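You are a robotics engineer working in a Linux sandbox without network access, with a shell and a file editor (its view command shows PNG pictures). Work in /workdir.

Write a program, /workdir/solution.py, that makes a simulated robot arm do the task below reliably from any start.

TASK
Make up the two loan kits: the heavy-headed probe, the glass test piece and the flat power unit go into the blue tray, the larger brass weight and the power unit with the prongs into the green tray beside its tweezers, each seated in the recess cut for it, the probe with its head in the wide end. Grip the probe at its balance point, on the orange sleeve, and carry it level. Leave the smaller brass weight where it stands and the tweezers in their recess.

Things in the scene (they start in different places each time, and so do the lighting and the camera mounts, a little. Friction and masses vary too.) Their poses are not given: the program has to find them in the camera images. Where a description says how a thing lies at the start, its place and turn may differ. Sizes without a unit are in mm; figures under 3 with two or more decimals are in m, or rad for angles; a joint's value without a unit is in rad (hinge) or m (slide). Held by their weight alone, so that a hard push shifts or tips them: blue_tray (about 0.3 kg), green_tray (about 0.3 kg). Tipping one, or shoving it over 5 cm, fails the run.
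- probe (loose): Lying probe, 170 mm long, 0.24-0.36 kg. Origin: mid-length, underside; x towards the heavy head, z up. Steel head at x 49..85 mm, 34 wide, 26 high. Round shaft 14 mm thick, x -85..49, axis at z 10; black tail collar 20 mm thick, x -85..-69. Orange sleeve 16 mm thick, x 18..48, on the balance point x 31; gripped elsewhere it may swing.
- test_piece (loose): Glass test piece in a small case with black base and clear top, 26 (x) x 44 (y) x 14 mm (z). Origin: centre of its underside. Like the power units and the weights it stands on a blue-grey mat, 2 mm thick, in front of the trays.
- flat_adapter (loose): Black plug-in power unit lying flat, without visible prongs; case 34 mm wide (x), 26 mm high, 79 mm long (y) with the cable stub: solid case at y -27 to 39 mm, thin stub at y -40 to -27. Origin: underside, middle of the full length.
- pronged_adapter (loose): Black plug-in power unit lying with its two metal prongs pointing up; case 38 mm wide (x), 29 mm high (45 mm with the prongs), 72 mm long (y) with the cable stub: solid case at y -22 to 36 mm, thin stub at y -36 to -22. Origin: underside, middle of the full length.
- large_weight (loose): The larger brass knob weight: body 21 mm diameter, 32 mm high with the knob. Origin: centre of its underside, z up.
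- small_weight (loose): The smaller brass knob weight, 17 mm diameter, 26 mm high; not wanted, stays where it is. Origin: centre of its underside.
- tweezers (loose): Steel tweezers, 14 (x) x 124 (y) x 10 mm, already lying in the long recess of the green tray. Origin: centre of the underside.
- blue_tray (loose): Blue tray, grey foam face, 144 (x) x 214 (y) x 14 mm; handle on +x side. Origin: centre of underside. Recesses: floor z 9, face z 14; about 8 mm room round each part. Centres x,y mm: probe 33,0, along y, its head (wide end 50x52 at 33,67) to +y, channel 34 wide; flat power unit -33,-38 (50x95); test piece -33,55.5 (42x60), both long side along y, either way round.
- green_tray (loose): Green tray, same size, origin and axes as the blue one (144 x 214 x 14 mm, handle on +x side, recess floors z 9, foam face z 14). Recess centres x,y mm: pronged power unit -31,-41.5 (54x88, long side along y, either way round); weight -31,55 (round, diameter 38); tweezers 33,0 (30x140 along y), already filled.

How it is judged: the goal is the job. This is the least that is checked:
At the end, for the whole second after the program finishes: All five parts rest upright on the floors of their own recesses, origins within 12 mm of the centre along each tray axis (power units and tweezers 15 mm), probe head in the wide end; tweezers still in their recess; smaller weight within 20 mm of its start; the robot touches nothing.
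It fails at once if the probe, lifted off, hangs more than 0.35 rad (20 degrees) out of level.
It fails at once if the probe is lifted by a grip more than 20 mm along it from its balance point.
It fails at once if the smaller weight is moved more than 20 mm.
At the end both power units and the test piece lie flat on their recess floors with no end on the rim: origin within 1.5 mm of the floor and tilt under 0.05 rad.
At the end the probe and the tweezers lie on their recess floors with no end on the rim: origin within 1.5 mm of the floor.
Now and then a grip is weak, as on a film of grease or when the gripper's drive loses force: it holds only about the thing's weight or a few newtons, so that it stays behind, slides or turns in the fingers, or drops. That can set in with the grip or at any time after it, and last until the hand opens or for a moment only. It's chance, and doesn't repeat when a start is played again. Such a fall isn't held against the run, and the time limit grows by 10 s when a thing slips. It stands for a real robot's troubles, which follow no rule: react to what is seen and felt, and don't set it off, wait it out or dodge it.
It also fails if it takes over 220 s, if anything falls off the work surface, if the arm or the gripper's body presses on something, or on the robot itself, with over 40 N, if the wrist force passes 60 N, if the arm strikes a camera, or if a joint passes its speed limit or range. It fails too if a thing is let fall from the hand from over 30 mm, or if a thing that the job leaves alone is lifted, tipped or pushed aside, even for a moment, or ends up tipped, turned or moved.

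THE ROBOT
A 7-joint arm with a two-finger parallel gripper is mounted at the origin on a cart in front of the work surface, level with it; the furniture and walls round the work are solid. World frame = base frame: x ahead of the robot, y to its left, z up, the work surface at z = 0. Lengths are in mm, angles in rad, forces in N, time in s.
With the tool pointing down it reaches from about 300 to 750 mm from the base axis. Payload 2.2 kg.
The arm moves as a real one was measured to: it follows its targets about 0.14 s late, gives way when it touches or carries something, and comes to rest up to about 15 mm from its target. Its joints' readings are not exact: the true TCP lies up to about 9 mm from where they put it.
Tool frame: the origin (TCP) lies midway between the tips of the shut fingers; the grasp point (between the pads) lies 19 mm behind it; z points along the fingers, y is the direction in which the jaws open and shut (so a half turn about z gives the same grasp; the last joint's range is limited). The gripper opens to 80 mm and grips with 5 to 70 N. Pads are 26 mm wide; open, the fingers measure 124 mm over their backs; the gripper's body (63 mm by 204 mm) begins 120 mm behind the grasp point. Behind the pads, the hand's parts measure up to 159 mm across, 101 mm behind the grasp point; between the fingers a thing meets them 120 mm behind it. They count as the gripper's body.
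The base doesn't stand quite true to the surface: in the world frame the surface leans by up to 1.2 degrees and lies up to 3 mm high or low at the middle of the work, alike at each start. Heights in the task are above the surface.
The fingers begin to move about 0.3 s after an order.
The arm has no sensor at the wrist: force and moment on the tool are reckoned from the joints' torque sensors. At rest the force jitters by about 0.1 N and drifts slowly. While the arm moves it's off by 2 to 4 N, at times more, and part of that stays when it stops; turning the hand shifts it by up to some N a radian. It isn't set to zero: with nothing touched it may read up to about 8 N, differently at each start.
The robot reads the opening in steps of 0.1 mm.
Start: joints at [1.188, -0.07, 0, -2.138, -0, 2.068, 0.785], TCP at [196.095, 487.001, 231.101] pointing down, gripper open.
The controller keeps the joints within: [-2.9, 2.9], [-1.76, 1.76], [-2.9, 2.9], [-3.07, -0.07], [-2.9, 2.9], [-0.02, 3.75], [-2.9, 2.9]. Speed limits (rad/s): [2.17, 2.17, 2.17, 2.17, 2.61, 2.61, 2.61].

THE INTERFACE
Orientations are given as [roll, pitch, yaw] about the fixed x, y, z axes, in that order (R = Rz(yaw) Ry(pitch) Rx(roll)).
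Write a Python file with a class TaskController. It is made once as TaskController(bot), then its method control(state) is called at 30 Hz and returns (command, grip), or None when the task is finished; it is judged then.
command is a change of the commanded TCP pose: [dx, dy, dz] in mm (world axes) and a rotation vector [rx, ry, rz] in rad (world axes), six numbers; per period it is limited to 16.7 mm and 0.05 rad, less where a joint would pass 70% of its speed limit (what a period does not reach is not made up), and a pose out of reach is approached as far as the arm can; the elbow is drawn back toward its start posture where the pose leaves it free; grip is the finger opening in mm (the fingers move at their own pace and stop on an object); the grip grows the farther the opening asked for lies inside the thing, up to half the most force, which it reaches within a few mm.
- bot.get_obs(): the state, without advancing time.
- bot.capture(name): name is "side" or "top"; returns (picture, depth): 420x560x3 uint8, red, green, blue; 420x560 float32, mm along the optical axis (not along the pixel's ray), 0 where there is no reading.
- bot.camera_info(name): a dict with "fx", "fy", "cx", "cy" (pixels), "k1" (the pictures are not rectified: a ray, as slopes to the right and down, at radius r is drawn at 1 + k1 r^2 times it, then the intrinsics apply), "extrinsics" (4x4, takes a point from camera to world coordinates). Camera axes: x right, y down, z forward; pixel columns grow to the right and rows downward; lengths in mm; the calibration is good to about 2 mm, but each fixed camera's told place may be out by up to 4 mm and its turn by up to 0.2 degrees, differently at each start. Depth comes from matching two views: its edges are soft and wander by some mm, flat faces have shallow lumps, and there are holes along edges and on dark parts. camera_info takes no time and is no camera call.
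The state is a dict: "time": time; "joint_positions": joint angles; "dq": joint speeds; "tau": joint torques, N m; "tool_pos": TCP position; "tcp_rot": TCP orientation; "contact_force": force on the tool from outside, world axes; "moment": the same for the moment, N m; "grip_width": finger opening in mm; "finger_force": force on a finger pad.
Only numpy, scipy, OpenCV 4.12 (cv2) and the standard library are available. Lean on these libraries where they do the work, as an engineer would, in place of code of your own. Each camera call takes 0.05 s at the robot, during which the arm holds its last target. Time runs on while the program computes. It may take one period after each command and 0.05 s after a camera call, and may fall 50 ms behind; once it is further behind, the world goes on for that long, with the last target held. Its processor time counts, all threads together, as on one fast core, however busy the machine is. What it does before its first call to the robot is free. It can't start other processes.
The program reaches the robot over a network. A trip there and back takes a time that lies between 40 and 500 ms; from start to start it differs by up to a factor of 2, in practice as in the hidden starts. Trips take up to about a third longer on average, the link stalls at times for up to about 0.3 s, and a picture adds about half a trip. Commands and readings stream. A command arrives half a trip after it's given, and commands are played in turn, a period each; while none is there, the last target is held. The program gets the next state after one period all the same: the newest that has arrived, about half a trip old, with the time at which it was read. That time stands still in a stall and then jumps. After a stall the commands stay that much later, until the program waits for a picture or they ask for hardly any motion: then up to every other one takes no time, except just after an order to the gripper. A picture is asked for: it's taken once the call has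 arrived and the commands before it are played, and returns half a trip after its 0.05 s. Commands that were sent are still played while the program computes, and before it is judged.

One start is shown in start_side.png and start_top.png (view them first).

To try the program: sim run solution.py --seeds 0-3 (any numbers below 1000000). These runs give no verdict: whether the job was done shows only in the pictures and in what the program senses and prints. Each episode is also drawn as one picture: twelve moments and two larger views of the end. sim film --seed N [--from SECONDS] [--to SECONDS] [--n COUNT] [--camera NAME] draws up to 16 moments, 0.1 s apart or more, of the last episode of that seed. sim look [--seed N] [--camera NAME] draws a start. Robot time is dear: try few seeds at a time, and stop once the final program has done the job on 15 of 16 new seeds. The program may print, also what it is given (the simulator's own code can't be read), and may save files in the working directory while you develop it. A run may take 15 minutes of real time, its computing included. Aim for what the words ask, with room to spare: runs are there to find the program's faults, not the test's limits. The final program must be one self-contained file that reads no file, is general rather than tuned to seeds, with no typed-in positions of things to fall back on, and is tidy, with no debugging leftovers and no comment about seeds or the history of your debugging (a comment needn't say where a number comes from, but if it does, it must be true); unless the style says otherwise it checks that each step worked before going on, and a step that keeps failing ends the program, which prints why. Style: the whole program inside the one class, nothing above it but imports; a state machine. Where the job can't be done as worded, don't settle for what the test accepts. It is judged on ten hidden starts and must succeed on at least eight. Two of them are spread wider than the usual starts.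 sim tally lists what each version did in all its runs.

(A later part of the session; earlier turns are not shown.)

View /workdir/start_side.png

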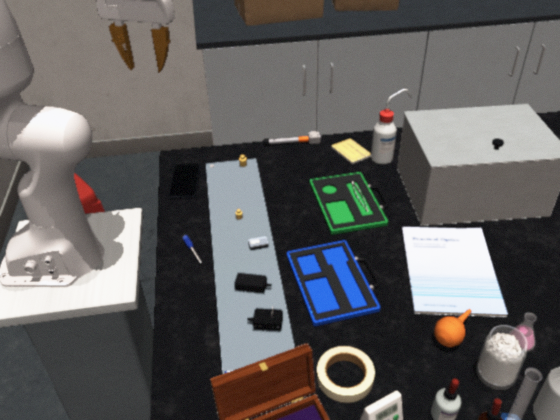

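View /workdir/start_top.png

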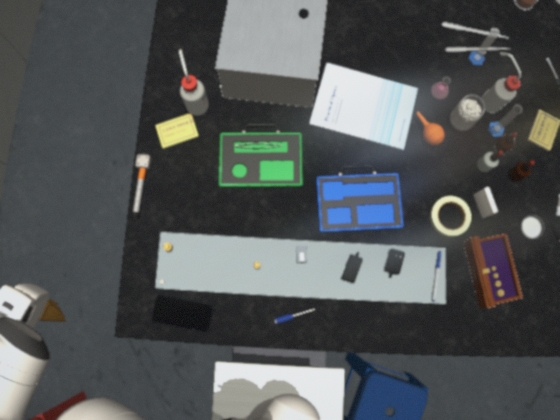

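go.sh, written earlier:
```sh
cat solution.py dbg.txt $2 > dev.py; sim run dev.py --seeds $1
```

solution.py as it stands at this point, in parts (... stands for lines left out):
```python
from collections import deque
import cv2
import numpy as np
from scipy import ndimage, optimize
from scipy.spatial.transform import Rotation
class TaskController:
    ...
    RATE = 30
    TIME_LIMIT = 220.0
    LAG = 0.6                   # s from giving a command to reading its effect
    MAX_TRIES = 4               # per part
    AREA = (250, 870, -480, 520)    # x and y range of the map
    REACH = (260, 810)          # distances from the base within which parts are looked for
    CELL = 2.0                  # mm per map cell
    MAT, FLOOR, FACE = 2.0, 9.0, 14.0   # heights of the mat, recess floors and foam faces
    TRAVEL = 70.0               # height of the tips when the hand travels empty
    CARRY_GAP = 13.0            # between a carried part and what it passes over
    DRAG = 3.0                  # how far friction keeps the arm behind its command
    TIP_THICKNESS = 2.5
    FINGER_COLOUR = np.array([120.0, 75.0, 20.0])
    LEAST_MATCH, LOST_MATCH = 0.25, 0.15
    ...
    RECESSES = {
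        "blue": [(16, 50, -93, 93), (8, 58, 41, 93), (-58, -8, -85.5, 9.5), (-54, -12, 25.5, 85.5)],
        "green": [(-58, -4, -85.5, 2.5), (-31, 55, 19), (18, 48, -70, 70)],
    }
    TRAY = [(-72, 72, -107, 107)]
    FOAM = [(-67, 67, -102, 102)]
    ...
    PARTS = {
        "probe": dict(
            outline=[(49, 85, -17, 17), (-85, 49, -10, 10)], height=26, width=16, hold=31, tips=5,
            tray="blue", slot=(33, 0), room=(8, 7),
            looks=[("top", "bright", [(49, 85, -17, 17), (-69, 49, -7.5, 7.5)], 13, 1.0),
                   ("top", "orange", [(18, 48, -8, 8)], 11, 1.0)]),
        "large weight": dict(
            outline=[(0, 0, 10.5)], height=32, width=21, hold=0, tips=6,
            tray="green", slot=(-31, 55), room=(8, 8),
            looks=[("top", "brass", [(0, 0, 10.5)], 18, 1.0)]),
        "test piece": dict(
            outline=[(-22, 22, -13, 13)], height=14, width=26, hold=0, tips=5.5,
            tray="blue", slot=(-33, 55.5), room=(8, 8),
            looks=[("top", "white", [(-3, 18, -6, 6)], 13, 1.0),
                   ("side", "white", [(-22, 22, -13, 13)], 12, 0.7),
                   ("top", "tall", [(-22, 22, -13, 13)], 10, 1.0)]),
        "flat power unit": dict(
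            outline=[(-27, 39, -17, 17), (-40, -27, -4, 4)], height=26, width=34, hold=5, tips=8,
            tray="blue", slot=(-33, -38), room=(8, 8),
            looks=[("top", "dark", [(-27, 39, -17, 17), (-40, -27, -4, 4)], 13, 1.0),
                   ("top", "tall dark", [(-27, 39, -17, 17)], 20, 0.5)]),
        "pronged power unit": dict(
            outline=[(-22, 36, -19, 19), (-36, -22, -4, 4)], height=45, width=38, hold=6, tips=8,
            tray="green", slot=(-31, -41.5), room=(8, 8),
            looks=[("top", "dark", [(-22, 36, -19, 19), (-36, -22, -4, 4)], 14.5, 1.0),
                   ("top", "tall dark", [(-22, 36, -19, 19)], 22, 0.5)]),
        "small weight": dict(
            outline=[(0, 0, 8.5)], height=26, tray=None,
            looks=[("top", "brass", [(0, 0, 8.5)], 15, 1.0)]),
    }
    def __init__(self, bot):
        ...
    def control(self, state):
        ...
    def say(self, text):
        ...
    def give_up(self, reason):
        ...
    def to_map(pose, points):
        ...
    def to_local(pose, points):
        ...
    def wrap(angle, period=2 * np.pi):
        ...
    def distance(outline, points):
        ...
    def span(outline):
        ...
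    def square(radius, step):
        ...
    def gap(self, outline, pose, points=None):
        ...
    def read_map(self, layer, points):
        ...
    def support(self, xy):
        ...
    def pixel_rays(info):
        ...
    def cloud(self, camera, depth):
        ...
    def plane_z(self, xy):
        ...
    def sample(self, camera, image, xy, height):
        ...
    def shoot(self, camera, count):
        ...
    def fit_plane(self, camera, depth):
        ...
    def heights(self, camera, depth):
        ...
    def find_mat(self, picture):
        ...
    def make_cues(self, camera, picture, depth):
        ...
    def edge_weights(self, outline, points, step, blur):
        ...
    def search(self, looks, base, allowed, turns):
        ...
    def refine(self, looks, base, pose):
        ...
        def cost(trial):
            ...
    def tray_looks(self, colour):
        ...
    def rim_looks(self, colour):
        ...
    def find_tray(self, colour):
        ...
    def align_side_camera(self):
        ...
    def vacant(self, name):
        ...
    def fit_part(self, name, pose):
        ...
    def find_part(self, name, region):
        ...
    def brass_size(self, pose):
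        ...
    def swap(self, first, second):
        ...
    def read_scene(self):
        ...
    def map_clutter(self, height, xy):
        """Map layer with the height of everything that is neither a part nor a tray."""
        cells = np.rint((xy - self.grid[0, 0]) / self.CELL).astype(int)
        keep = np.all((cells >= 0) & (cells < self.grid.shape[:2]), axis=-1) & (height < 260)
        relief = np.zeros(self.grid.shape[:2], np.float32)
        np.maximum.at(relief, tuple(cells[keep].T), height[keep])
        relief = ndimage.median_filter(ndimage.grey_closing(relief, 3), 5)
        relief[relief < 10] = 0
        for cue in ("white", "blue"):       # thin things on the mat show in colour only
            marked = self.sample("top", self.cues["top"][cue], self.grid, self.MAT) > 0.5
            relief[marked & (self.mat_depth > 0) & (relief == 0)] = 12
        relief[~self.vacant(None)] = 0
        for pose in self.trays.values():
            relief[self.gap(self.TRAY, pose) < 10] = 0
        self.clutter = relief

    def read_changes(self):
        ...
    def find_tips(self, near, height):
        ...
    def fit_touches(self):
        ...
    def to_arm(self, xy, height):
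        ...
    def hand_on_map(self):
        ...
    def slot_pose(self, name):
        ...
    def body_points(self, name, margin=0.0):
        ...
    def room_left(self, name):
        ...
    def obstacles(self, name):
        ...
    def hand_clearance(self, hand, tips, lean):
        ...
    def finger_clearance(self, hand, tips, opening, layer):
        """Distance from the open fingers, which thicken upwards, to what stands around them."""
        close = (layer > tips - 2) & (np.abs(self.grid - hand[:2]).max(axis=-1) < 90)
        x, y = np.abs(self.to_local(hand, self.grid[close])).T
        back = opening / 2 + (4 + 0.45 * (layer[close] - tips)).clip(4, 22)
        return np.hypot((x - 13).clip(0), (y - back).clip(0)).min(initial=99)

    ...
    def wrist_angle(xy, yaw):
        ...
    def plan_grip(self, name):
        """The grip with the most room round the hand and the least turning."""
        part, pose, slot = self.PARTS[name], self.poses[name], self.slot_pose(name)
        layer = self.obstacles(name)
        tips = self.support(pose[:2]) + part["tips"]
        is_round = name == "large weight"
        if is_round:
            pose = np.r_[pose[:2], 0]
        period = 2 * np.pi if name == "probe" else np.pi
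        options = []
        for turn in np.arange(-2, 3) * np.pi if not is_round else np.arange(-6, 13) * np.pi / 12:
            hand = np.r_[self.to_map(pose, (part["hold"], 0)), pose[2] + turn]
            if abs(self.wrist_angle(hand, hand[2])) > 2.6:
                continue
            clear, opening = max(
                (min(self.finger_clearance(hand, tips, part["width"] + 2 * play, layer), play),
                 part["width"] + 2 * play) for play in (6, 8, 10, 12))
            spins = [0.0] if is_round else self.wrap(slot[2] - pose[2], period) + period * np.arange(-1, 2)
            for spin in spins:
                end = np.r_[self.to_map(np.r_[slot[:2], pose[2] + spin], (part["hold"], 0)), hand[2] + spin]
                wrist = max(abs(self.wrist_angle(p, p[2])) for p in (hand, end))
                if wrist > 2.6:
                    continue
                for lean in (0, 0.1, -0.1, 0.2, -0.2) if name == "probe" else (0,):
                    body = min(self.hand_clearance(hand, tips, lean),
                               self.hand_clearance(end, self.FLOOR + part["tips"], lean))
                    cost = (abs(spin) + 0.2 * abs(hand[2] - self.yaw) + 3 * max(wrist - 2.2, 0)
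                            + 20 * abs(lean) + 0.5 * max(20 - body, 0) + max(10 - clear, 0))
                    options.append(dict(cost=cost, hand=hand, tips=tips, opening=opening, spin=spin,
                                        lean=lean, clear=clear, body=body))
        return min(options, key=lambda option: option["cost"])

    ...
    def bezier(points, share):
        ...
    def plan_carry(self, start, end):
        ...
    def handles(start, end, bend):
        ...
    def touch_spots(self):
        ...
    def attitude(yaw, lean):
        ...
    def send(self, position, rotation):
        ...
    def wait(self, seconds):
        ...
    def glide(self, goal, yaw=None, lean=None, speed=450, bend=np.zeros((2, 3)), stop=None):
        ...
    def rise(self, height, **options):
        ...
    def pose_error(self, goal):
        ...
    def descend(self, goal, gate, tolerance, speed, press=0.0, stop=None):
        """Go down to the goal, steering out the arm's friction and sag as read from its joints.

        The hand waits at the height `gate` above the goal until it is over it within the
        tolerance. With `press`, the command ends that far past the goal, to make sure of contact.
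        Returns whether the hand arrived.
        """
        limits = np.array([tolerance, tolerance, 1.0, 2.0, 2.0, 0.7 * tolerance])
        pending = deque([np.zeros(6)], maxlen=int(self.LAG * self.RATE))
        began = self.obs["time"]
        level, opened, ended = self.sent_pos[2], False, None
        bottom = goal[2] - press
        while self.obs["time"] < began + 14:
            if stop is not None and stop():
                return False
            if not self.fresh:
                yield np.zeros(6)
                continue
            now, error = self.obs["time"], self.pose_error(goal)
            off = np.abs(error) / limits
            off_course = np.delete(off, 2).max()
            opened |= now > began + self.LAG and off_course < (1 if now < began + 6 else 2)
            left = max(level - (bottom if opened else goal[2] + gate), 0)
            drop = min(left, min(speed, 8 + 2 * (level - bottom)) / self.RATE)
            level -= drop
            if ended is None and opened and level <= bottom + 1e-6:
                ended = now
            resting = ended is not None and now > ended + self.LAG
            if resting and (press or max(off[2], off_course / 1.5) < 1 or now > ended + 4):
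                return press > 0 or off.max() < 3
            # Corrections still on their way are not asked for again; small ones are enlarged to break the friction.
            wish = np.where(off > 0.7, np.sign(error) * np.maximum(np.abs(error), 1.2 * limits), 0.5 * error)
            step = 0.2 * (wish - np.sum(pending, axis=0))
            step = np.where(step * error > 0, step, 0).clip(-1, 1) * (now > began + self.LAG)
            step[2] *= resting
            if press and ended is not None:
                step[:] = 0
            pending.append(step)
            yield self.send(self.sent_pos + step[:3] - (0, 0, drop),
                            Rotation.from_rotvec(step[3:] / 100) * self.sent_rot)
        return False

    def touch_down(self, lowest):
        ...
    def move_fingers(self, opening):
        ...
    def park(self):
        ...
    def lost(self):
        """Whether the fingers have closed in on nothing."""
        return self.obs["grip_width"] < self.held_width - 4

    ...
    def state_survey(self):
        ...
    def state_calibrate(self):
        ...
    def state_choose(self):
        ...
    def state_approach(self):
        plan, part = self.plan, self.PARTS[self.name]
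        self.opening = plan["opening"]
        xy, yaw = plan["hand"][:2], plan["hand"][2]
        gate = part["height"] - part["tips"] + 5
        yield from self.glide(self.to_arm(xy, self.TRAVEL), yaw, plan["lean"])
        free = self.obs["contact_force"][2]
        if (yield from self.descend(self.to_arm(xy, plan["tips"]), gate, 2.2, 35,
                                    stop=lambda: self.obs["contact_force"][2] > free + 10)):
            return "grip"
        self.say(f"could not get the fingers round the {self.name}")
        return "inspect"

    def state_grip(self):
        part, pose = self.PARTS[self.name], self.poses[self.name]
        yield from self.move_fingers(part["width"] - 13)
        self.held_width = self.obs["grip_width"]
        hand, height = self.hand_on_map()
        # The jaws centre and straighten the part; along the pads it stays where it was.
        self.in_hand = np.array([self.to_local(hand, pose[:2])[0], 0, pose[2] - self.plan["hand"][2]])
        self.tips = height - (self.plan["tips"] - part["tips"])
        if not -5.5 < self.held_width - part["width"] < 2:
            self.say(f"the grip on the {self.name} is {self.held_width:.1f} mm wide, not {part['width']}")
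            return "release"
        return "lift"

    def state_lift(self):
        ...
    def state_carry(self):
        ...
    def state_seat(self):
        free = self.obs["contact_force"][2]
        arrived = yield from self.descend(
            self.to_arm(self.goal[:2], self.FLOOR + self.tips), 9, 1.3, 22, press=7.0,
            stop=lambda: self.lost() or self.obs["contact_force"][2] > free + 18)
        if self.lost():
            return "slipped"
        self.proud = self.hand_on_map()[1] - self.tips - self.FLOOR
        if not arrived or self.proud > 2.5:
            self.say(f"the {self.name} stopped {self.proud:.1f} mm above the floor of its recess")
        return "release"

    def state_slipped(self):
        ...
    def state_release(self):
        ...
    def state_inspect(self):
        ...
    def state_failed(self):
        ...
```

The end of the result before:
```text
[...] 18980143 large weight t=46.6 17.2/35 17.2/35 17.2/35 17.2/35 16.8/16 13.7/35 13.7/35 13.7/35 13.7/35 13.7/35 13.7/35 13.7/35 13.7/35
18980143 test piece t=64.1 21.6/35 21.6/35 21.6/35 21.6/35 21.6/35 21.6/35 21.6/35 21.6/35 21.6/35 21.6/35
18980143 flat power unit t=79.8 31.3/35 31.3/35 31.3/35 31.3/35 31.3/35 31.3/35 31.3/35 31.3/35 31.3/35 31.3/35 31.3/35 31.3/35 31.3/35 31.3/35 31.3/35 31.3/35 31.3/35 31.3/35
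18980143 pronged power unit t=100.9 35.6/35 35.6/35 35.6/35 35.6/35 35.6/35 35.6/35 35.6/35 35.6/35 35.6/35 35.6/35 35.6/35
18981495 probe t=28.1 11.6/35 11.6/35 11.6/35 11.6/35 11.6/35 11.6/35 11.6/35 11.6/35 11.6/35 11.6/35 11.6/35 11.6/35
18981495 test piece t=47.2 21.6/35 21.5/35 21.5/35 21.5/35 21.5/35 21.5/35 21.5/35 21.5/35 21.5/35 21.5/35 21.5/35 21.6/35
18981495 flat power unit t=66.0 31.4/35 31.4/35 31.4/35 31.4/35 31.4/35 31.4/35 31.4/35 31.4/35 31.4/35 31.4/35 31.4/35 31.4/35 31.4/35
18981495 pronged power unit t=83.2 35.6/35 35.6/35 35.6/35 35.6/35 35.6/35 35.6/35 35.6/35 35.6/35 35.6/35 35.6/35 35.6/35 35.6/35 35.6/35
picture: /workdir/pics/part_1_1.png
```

```bash
cd /workdir; python3 - <<'E'
s=open('solution.py').read()
def rep(a,b):
    global s
    assert s.count(a)==1,(a,s.count(a)); s=s.replace(a,b)
rep('''        relief[relief < 10] = 0
        for cue in ("white", "blue"):       # thin things on the mat show in colour only
''','''        relief[(relief < 10) | (self.mat_depth > -10) & (relief < 60)] = 0
        for cue in ("white", "blue"):       # low things on the mat show better in colour than in depth
''')
rep('''        relief[~self.vacant(None)] = 0
        for pose in self.trays.values():
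            relief[self.gap(self.TRAY, pose) < 10] = 0
''','''        relief[~self.vacant(None)] = 0
        known = [(self.PARTS["probe"]["outline"], self.poses["probe"])]
        for outline, pose in known + [(self.TRAY, pose) for pose in self.trays.values()]:
            relief[(self.gap(outline, pose) < 22) & (relief < 60)] = 0
''')
rep('return self.obs["grip_width"] < self.held_width - 4','return self.obs["grip_width"] < self.opening + 3')
rep('''        if not -5.5 < self.held_width - part["width"] < 2:
            self.say(f"the grip on the {self.name} is {self.held_width:.1f} mm wide, not {part['width']}")
            return "release"
''','''        if self.lost() or self.held_width > part["width"] + 2:
            self.say(f"the grip on the {self.name} is {self.held_width:.1f} mm wide, not {part['width']}")
            return "release"
        if self.obs["finger_force"] < 15:
            self.say(f"the grip on the {self.name} is weak: {self.obs['finger_force']:.1f} N")
            return "release"
''')
rep("close = (layer > tips - 2) &","close = (layer > tips - 1.5) &")
rep('''        tips = self.support(pose[:2]) + part["tips"]
''','''        base = self.support(pose[:2])
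        levels = [base + part["tips"]]
        if levels[0] < self.FACE + 2 < base + min(part["height"], 22) - 4:
            levels.append(self.FACE + 2)    # with the tips above a tray's face
''')
rep('''            clear, opening = max(
                (min(self.finger_clearance(hand, tips, part["width"] + 2 * play, layer), play),
                 part["width"] + 2 * play) for play in (6, 8, 10, 12))
''','''            grips = [(min(self.finger_clearance(hand, tips, part["width"] + 2 * play, layer), play),
                      part["width"] + 2 * play, tips) for tips in levels for play in (12, 10, 8, 6, 4)]
            clear, opening, tips = max(grips, key=lambda grip: grip[0] - 0.3 * grip[2])
''')
rep("hand=hand, tips=tips, opening","hand=hand, base=base, tips=tips, opening")
rep('''self.tips = height - (self.plan["tips"] - part["tips"])''','''self.tips = height - self.plan["base"]''')
rep('''gate = part["height"] - part["tips"] + 5''','''gate = plan["base"] + part["height"] + 5 - plan["tips"]''')
rep("9, 1.3, 22, press=7.0","10, 1.3, 13, press=7.0")
rep("if press and ended is not None:\n                step[:] = 0\n","if press and ended is not None:\n                step[:] = 0\n")
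open('solution.py','w').write(s)
d=open('dbg.txt').read()
d=d.replace('''        r=yield from super().state_seat(); s.say(f"  seat h={s.carry_height-s.tips:.0f} {s.dtxt}"); return r''','''        r=yield from super().state_seat(); s.say(f"  seat h={s.carry_height-s.tips:.0f} {s.dtxt}"); return r
    def state_release(s):
        L=[l[0] for l in s.log[-400:] if l[2] in('lift','carry','seat') and l[4]==s.name]
        if L and (min(l['finger_force'] for l in L)<25 or np.ptp([l['grip_width'] for l in L])>1): s.say('  WEAK '+' '.join('%.1f/%.0f'%(l['grip_width'],l['finger_force']) for l in L[::8]))
        r=yield from super().state_release(); s.exp=s.poses[s.name].copy(); return r''')
d=d.replace('''s.ev.append((s.obs['time'],n,''','''s.ev.append((s.obs['time'],n,op[n],s.plan,''')
d=d.replace('''yaw={s.wrap''','''dd={(p[:2]-op[n][:2]).round(1)} yaw={s.wrap''')
d=d.replace('''        s.say(f"touch {xy} d={np.r_[p[:2]-r[0],p[2]-h-s.plane_z(xy)]} pred err {p-s.to_arm(r[0],h)} m={r[1]:.2f}"); return r''','''        s.tt=getattr(s,'tt','')+f"{(p-s.to_arm(r[0],h)).round(1)} m={r[1]:.2f} "; return r
    def state_calibrate(s):
        r=yield from super().state_calibrate(); s.say('touch '+s.tt); return r''')
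open('dbg.txt','w').write(d)
E
bash go.sh 2-7
```

```text
seed 2: ran (95.85 s, 7.74 s of it while the program computed)
  peaks (forces smoothed over 0.04 s; joint_speed as a share of its limit): {'wrist_N': 13.26, 'joint_speed': 0.51}
  printed:
      22.7 s  touch [ 1.3 -7.4 -0.2] m=0.20 [-3.1  0.4  1.1] m=0.30 [-1.9 -0.2  0.7] m=0.28 [ 0.8 -1.2  0.1] m=0.25 
      28.0 s  GRIP probe [598.93 301.41   0.21] spin 1.2 lean -0.1 clr 12/28 3.0s True err=[-0.5 -0.4 -0.2  0.7  0.3  0.4] w=12.9 f=16 tips=5.2
      28.8 s  the probe slipped from the fingers
      29.4 s    WEAK 12.9/16 13.0/15 13.0/15 5.8/0
      33.6 s    RES probe d=[-141.7  217.5] dd=[-5.1 -4.5] yaw=-1.193 room=-inf m=0.57 {}
      40.1 s  GRIP probe [600.76 301.1    0.22] spin 1.2 lean -0.1 clr 12/28 3.1s True err=[ 0.2  0.4 -0.1  0.  -0.2 -0.8] w=11.6 f=35 tips=5.2
      46.3 s    seat h=27 3.6s True err=[-0.9 -0.5  0.2  0.1  0.5 -0. ]
      51.3 s    RES probe d=[-2.1 -0.4] dd=[-3.1 -0.7] yaw=-0.021 room=3.2 m=0.57 {}
      58.1 s  GRIP large weight [366.48 289.04   1.31] spin 0.0 lean 0 clr 12/99 3.3s True err=[-0.1 -0.7 -0.9  0.  -0.1 -0.2] w=12.3 f=35 tips=14.3
      58.9 s  the large weight slipped from the fingers
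      59.5 s    WEAK 12.3/35 12.3/35 17.7/4 10.3/35
      63.1 s    RES large weight d=[-239.   419.9] dd=[-22.9  11.7] yaw=-1.328 room=-inf m=0.50 {}
      69.4 s  the grip on the large weight is 8.4 mm wide, not 21
      69.4 s  GRIP large weight [344.66 301.38   1.31] spin 0.0 lean 0 clr 12/99 3.2s True err=[ 0.  -0.6 -0.9  0.1 -0.1  0. ] w=8.4 f=13 tips=16.3
      69.4 s    WEAK 12.3/35 12.3/35 17.7/4 10.3/35
      73.1 s    RES large weight d=[-233.1  415.8] dd=[ 2.  -3.1] yaw=-1.274 room=-inf m=0.51 {}
      79.7 s  the grip on the large weight is 8.3 mm wide, not 21
      79.7 s  GRIP large weight [350.58 297.24   1.31] spin 0.0 lean 0 clr 12/99 3.1s True err=[-0.2  0.1 -0.9  0.2  0.  -0.3] w=8.3 f=12 tips=16.3
      83.4 s    RES large weight d=[-227.5  411.8] dd=[ 1.5 -2.8] yaw=-1.417 room=-inf m=0.51 {}
      90.0 s  the grip on the large weight is 8.3 mm wide, not 21
      90.0 s  GRIP large weight [356.2  293.29   1.31] spin 0.0 lean 0 clr 12/99 3.2s True err=[-0.3  0.1 -0.9  0.2  0.  -0.3] w=8.3 f=12 tips=16.1
      93.7 s    RES large weight d=[-226.  405.] dd=[-2.5 -5.7] yaw=-1.206 room=-inf m=0.51 {}
      93.7 s  stopped: the large weight is not seated after 4 tries
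    tag 19325434 tries [2, 4, 0, 0, 0, 0]
seed 3: ran (133.25 s, 6.38 s of it while the program computed)
  peaks (forces smoothed over 0.04 s; joint_speed as a share of its limit): {'wrist_N': 12.8, 'joint_speed': 0.51}
  printed:
      22.1 s  touch [ 4.7 -1.9  3.5] m=0.21 [-4.3  0.2 -1.2] m=0.28 [-1.  -0.6  1.3] m=0.29 [ 0.6 -0.6 -0.1] m=0.24 
      27.4 s  GRIP probe [632.04 253.96  -0.52] spin -1.0 lean 0 clr 12/99 3.1s True err=[ 0.1  0.5  0.   0.3 -0.1  0.1] w=12.8 f=35 tips=5.1
      33.4 s    seat h=27 3.0s True err=[ 1.  -1.4  0.5 -0.4  0.1 -0. ]
      38.7 s    RES probe d=[-1.6  1.4] dd=[-0.4  0. ] yaw=-0.002 room=5.2 m=0.52 {'green': array([10.5, -2.2, -0.1])}
      47.3 s  the grip on the large weight is weak: 11.3 N
      47.3 s  GRIP large weight [ 428.37 -142.3     0.  ] spin 0.0 lean 0 clr 12/99 4.1s True err=[-0.6 -0.4 -0.9 -0.2 -0.   0.2] w=17.3 f=11 tips=6.4
      52.4 s    RES large weight d=[-127.3 -304.4] dd=[0.6 0.4] yaw=-1.268 room=-inf m=0.58 {}
      61.6 s  GRIP large weight [ 429.   -140.81    0.  ] spin 0.0 lean 0 clr 12/99 4.1s True err=[-0.6 -0.3 -0.9 -0.1 -0.   0.2] w=14.7 f=35 tips=6.4
      67.8 s  the large weight stopped 4.8 mm above the floor of its recess
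      67.8 s    seat h=29 3.5s True err=[-1.7  0.6 -4.8  0.8  0.4 -0.3]
      72.1 s    RES large weight d=[ 2.5 -1.5] dd=[ 0.9 -1. ] yaw=-1.207 room=5.8 m=0.48 {}
      79.0 s  GRIP test piece [420.17 -53.88  -0.11] spin -1.4 lean 0 clr 12/99 3.4s True err=[-0.4 -0.1 -0.9  0.1 -0.1  0.1] w=21.5 f=35 tips=5.8
      85.1 s    seat h=27 3.7s True err=[-2.1 -0.4 -0.2 -0.6  0.3  0.4]
      90.4 s    RES test piece d=[3.  1.7] dd=[0.9 1.2] yaw=-0.009 room=4.8 m=0.40 {}
      98.8 s  GRIP flat power unit [435.59 211.18   1.54] spin 0.1 lean 0 clr 12/99 4.1s True err=[-0.9 -0.2 -0.9  0.3  0.  -0. ] w=31.3 f=35 tips=8.3
     105.7 s    seat h=36 3.5s True err=[-1.8 -0.4 -0.1 -0.6  0.3 -0.7]
     111.1 s    RES flat power unit d=[1.7 2.5] dd=[-0.2  2.1] yaw=0.016 room=5.8 m=0.55 {}
     120.2 s  GRIP pronged power unit [ 427.56 -263.67    1.62] spin -0.3 lean 0 clr 12/99 4.7s True err=[-2.6 -0.1 -1.  -0.8  0.4  0.3] w=35.6 f=35 tips=8.1
     126.6 s    seat h=27 3.6s True err=[-1.7  0.5  3.1  1.   0.1 -0.2]
     126.6 s    WEAK 35.6/35 36.9/13 36.9/13 36.9/13 36.9/13 36.9/13 36.9/13 36.9/13 36.9/13 36.9/13 36.9/13 36.9/13 36.9/13 36.9/13 36.9/13 36.9/13 36.9/13 36.9/13 36.9/13 36.9/13 36.9/13 37.0/13 37.0/13 37.1/13 37.2/13
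     131.5 s    RES pronged power unit d=[-1.5 -0.2] dd=[-3.3  0.4] yaw=0.014 room=6.2 m=0.52 {}
     131.5 s  all five parts are seated
    tag 19326802 tries [1, 2, 1, 1, 1, 0]
seed 4: ran (111.89 s, 3.79 s of it while the program computed)
  peaks (forces smoothed over 0.04 s; joint_speed as a share of its limit): {'wrist_N': 12.58, 'joint_speed': 0.5}
  printed:
      21.3 s  touch [ 8.2 -6.   2. ] m=0.16 [-2.5 -0.7  0.7] m=0.20 [-0.2 -0.9  1.4] m=0.21 [-0.1  0.  -0.3] m=0.19 
      26.4 s  GRIP probe [594.93 353.53   0.41] spin 1.0 lean 0 clr 12/93 3.0s True err=[-0.5 -0.1  0.2  0.4  0.  -0. ] w=12.9 f=35 tips=4.7
      34.2 s    seat h=27 5.5s True err=[-0.5  0.   0.6  0.1  0.5 -0.1]
      38.7 s    RES probe d=[-0.3 -1.2] dd=[-2.5 -0.7] yaw=-0.012 room=5.8 m=0.52 {'blue': array([-1.6,  0.2,  0. ])}
      47.5 s  GRIP large weight [ 426.58 -162.44    1.31] spin 0.0 lean 0 clr 12/99 4.1s True err=[-0.9 -0.7 -0.9 -0.4  0.1  0.2] w=17.2 f=35 tips=6.4
      52.7 s    seat h=27 3.6s True err=[-1.1  0.9  0.1 -0.3  0.1  0.1]
      57.8 s    RES large weight d=[ 0.5 -1. ] dd=[-0.6 -0.1] yaw=-1.414 room=7.5 m=0.64 {}
      63.6 s  GRIP test piece [395.3  287.48   0.58] spin 0.8 lean 0 clr 12/99 3.4s True err=[-0.5 -0.2 -0.8  0.1 -0.1 -0.2] w=23.5 f=35 tips=5.8
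      69.1 s    seat h=27 3.4s True err=[-0.5  0.5  0.2  0.3 -0.1 -0.2]
      73.5 s    RES test piece d=[ 1.5 -2.6] dd=[ 1.4 -2.1] yaw=-0.060 room=4.8 m=0.40 {}
      80.7 s  GRIP flat power unit [428.34  67.78   1.67] spin -0.3 lean 0 clr 12/99 3.9s True err=[-0.5 -0.2 -1.   0.  -0.1  0.1] w=31.8 f=35 tips=8.4
      86.1 s    seat h=27 3.9s True err=[-1.8  0.4 -0.1 -0.1  0.2  0.1]
      90.6 s    RES flat power unit d=[ 0.9 -0.8] dd=[-1.  -0.6] yaw=0.007 room=6.8 m=0.53 {}
      97.2 s  GRIP pronged power unit [388.31 190.33   2.04] spin -0.6 lean 0 clr 12/99 3.5s True err=[-0.4  0.1 -0.8  0.3  0.   0.1] w=35.9 f=35 tips=8.3
     104.7 s    seat h=27 3.4s True err=[-1.4 -0.1  0.  -0.3  0.2 -0. ]
     110.2 s    RES pronged power unit d=[1.5 2.9] dd=[0.1 2.8] yaw=0.019 room=4.5 m=0.49 {}
     110.2 s  all five parts are seated
    tag 19327287 tries [1, 1, 1, 1, 1, 0]
seed 5: ran (118.51 s, 4.09 s of it while the program computed)
  peaks (forces smoothed over 0.04 s; joint_speed as a share of its limit): {'wrist_N': 10.5, 'joint_speed': 0.52}
  printed:
      20.0 s  touch [ 5.5 -3.7 -0.1] m=0.15 [ 2.5 -6.8  0.4] m=0.19 [-0.6 -0.8  1.6] m=0.21 [ 1.7  0.7 -0.2] m=0.17 
      25.2 s  GRIP probe [633.52 289.69   0.18] spin 1.3 lean 0 clr 12/99 2.9s True err=[-0.2 -0.2  0.2  0.5  0.   0.6] w=12.9 f=35 tips=4.7
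      32.2 s    seat h=27 3.4s True err=[-0.6  0.3  0.9  0.1 -0.2  0.2]
      37.5 s    RES probe d=[-0.2 -2.9] dd=[-0.3 -2.6] yaw=-0.018 room=4.8 m=0.51 {'green': array([-2.9, 10.8, -0. ])}
      46.6 s  GRIP large weight [ 406.01 -240.46    1.57] spin 0.0 lean 0 clr 12/99 3.9s True err=[-1.1 -0.7 -0.9 -0.5  0.3  0.3] w=17.2 f=35 tips=6.4
      54.0 s  the large weight stopped 4.9 mm above the floor of its recess
      54.0 s    seat h=27 3.3s True err=[-2.2  0.7 -4.9  0.6  0.5 -0.5]
      58.4 s    RES large weight d=[ 2.1 -2.7] dd=[-0.1 -1.9] yaw=-1.015 room=5.2 m=0.54 {}
      64.5 s  GRIP test piece [410.07 201.64   2.22] spin -0.7 lean 0 clr 12/99 3.3s True err=[ 0.3  0.2 -1.   0.4  0.1 -0.3] w=23.5 f=35 tips=5.8
      71.8 s    seat h=27 3.3s True err=[-1.4 -0.5  0.6 -0.4  0.2  0. ]
      76.9 s    RES test piece d=[1.1 2. ] dd=[-0.3  1.5] yaw=0.064 room=5.2 m=0.33 {}
      85.1 s  GRIP flat power unit [ 410.47 -314.23   -0.49] spin -1.2 lean 0 clr 12/35 3.6s True err=[-2.  -1.7 -1.  -0.8  0.6  0.6] w=31.9 f=35 tips=8.3
      90.8 s    seat h=27 3.3s True err=[-2.3 -0.1 -0.1 -0.3  0.4  0.3]
      96.2 s    RES flat power unit d=[3.1 1.1] dd=[0.8 0.9] yaw=0.009 room=4.7 m=0.49 {}
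     106.5 s  GRIP pronged power unit [ 415.86 -120.83    2.39] spin -1.0 lean 0 clr 12/99 4.4s True err=[-1.2  0.2 -0.9 -0.1 -0.1  0.1] w=36.0 f=35 tips=8.4
     112.3 s  the pronged power unit stopped 4.4 mm above the floor of its recess
     112.3 s    seat h=27 3.3s True err=[-1.7  0.2 -4.4 -0.4  0.3  0.1]
     116.8 s    RES pronged power unit d=[ 2.  -0.6] dd=[ 0.3 -0.4] yaw=0.007 room=5.7 m=0.47 {}
     116.8 s  all five parts are seated
    tag 19327332 tries [1, 1, 1, 1, 1, 0]
seed 6: ran (122.28 s, 4.56 s of it while the program computed)
  peaks (forces smoothed over 0.04 s; joint_speed as a share of its limit): {'wrist_N': 14.49, 'joint_speed': 0.49}
  printed:
      23.0 s  touch [ 4.6 -3.6 -0.1] m=0.19 [-5.2 -1.8 -0.2] m=0.28 [-0.9 -0.6  1.1] m=0.27 [ 0.5 -1.2 -0.2] m=0.22 
      28.2 s  GRIP probe [614.66 310.79  -0.01] spin 1.5 lean 0 clr 12/99 3.1s True err=[-1.5  1.   0.   0.9  0.3 -0.6] w=12.9 f=35 tips=5.0
      36.8 s    seat h=27 5.7s True err=[-0.6  0.2  0.4  0.1  0.4 -0.1]
      41.3 s    RES probe d=[ 0.2 -2.3] dd=[-1.7 -1.9] yaw=-0.008 room=5.6 m=0.46 {'blue': array([-1.2,  0.1,  0. ])}
      50.1 s  GRIP large weight [ 417.35 -172.91    1.57] spin 0.0 lean 0 clr 12/99 4.0s True err=[-1.  -0.3 -0.9 -0.3  0.1  0.2] w=17.2 f=35 tips=6.0
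      55.6 s    seat h=27 3.8s True err=[-0.6 -0.1  0.1 -0.2 -0.2  0.1]
      60.7 s    RES large weight d=[0.1 0.3] dd=[-0.5  0.1] yaw=-1.394 room=8.2 m=0.58 {}
      68.4 s  GRIP test piece [ 421.18 -227.03    0.25] spin 1.3 lean 0 clr 12/99 3.7s True err=[-0.9 -0.9 -1.  -0.3  0.1  0.3] w=23.7 f=34 tips=5.8
      76.5 s    seat h=27 3.8s True err=[-0.5 -0.2  0.2  0.3 -0.2 -0. ]
      80.9 s    RES test piece d=[ 0.1 -1.9] dd=[-0.5 -2.2] yaw=0.002 room=6.0 m=0.41 {}
      88.4 s  GRIP flat power unit [430.9 -33.2   1.7] spin -0.2 lean 0 clr 12/99 4.0s True err=[-0.5 -0.1 -0.9  0.  -0.1  0.1] w=31.8 f=35 tips=8.3
      93.8 s    seat h=27 3.5s True err=[-1.7 -0.2 -0.1  0.2  0.1  0.1]
      98.6 s    RES flat power unit d=[2.4 0.1] dd=[ 0.6 -0.1] yaw=-0.022 room=4.7 m=0.42 {}
     106.9 s  GRIP pronged power unit [400.63 168.52   2.91] spin -1.4 lean 0 clr 12/99 4.0s True err=[-1.3 -0.8 -0.9  0.2 -0.1  0.1] w=36.0 f=35 tips=7.5
     114.8 s    seat h=27 3.9s True err=[-1.9  0.7 -0.8 -0.4 -0.  -0.1]
     120.5 s    RES pronged power unit d=[ 0.5 -1.9] dd=[-1.5 -1.2] yaw=-0.001 room=6.1 m=0.47 {}
     120.5 s  all five parts are seated
    tag 19511310 tries [1, 1, 1, 1, 1, 0]
seed 7: ran (119.58 s, 3.81 s of it while the program computed)
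  peaks (forces smoothed over 0.04 s; joint_speed as a share of its limit): {'wrist_N': 10.55, 'joint_speed': 0.5}
  printed:
      21.1 s  touch [ 3.3 -5.5 -1.2] m=0.16 [-4.4 -1.5  0.6] m=0.21 [-0.4 -1.1  1. ] m=0.20 [ 0.2 -0.5 -0.2] m=0.15 
      26.3 s  GRIP probe [553.86 338.09  -0.53] spin -1.2 lean 0 clr 12/99 2.9s True err=[-0.3  0.9 -0.3  0.3 -0.  -0.6] w=12.8 f=35 tips=5.5
      33.2 s    seat h=27 3.3s True err=[-1.4 -0.   0.5 -0.1  0.   0.1]
      38.3 s    RES probe d=[ 0.9 -0.9] dd=[-0.1 -0.9] yaw=-0.005 room=5.8 m=0.52 {}
      47.5 s  GRIP large weight [ 351.01 -319.54    0.  ] spin 0.0 lean 0 clr 12/37 4.1s True err=[-1.5 -0.7 -1.  -0.5  0.4  0.4] w=17.2 f=35 tips=6.1
      56.6 s    seat h=27 4.3s True err=[-0.9 -0.5  0.3  0.4  0.1  1.2]
      61.0 s    RES large weight d=[ 0.1 -1. ] dd=[-0.9 -1.6] yaw=1.484 room=7.6 m=0.62 {}
      67.7 s  GRIP test piece [424.74 -12.4    0.11] spin 1.4 lean 0 clr 12/99 3.3s True err=[-0.3  0.1 -1.   0.1 -0.1  0.1] w=23.6 f=34 tips=5.8
      74.2 s    seat h=27 3.9s True err=[-0.4  0.4 -0.5 -0.3 -0.1  0.1]
      79.2 s    RES test piece d=[ 0.7 -3.1] dd=[ 0.2 -2.8] yaw=-0.072 room=4.1 m=0.42 {}
      84.8 s  GRIP flat power unit [362.69 268.85   1.75] spin -0.3 lean 0 clr 12/99 3.2s True err=[-0.4 -0.2 -1.  -0.  -0.2 -0.3] w=31.8 f=35 tips=8.3
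      93.5 s    seat h=36 3.9s True err=[-1.3  0.6 -0.  -0.3  0.2 -1. ]
      98.7 s    RES flat power unit d=[1.3 3.4] dd=[-0.1  4. ] yaw=0.024 room=3.9 m=0.52 {}
     107.0 s  GRIP pronged power unit [ 415.12 -141.69    0.45] spin 1.3 lean 0 clr 12/99 4.4s True err=[-1.4  0.4 -0.9  0.  -0.1  0.1] w=36.0 f=35 tips=8.4
     113.3 s    seat h=27 3.9s True err=[-0.3  0.2 -0.3  0.3 -0.2 -0. ]
     117.9 s    RES pronged power unit d=[ 1.  -0.5] dd=[ 0.6 -0.3] yaw=0.014 room=6.5 m=0.48 {}
     117.9 s  all five parts are seated
    tag 19517946 tries [1, 1, 1, 1, 1, 0]
seed 2 drawn, picture: /workdir/pics/film_31_2.png
seed 3 drawn, picture: /workdir/pics/film_31_3.png
seed 4 drawn, picture: /workdir/pics/film_31_4.png
seed 5 drawn, picture: /workdir/pics/film_31_5.png
seed 6 drawn, picture: /workdir/pics/film_31_6.png
seed 7 drawn, picture: /workdir/pics/film_31_7.png
6 run
```

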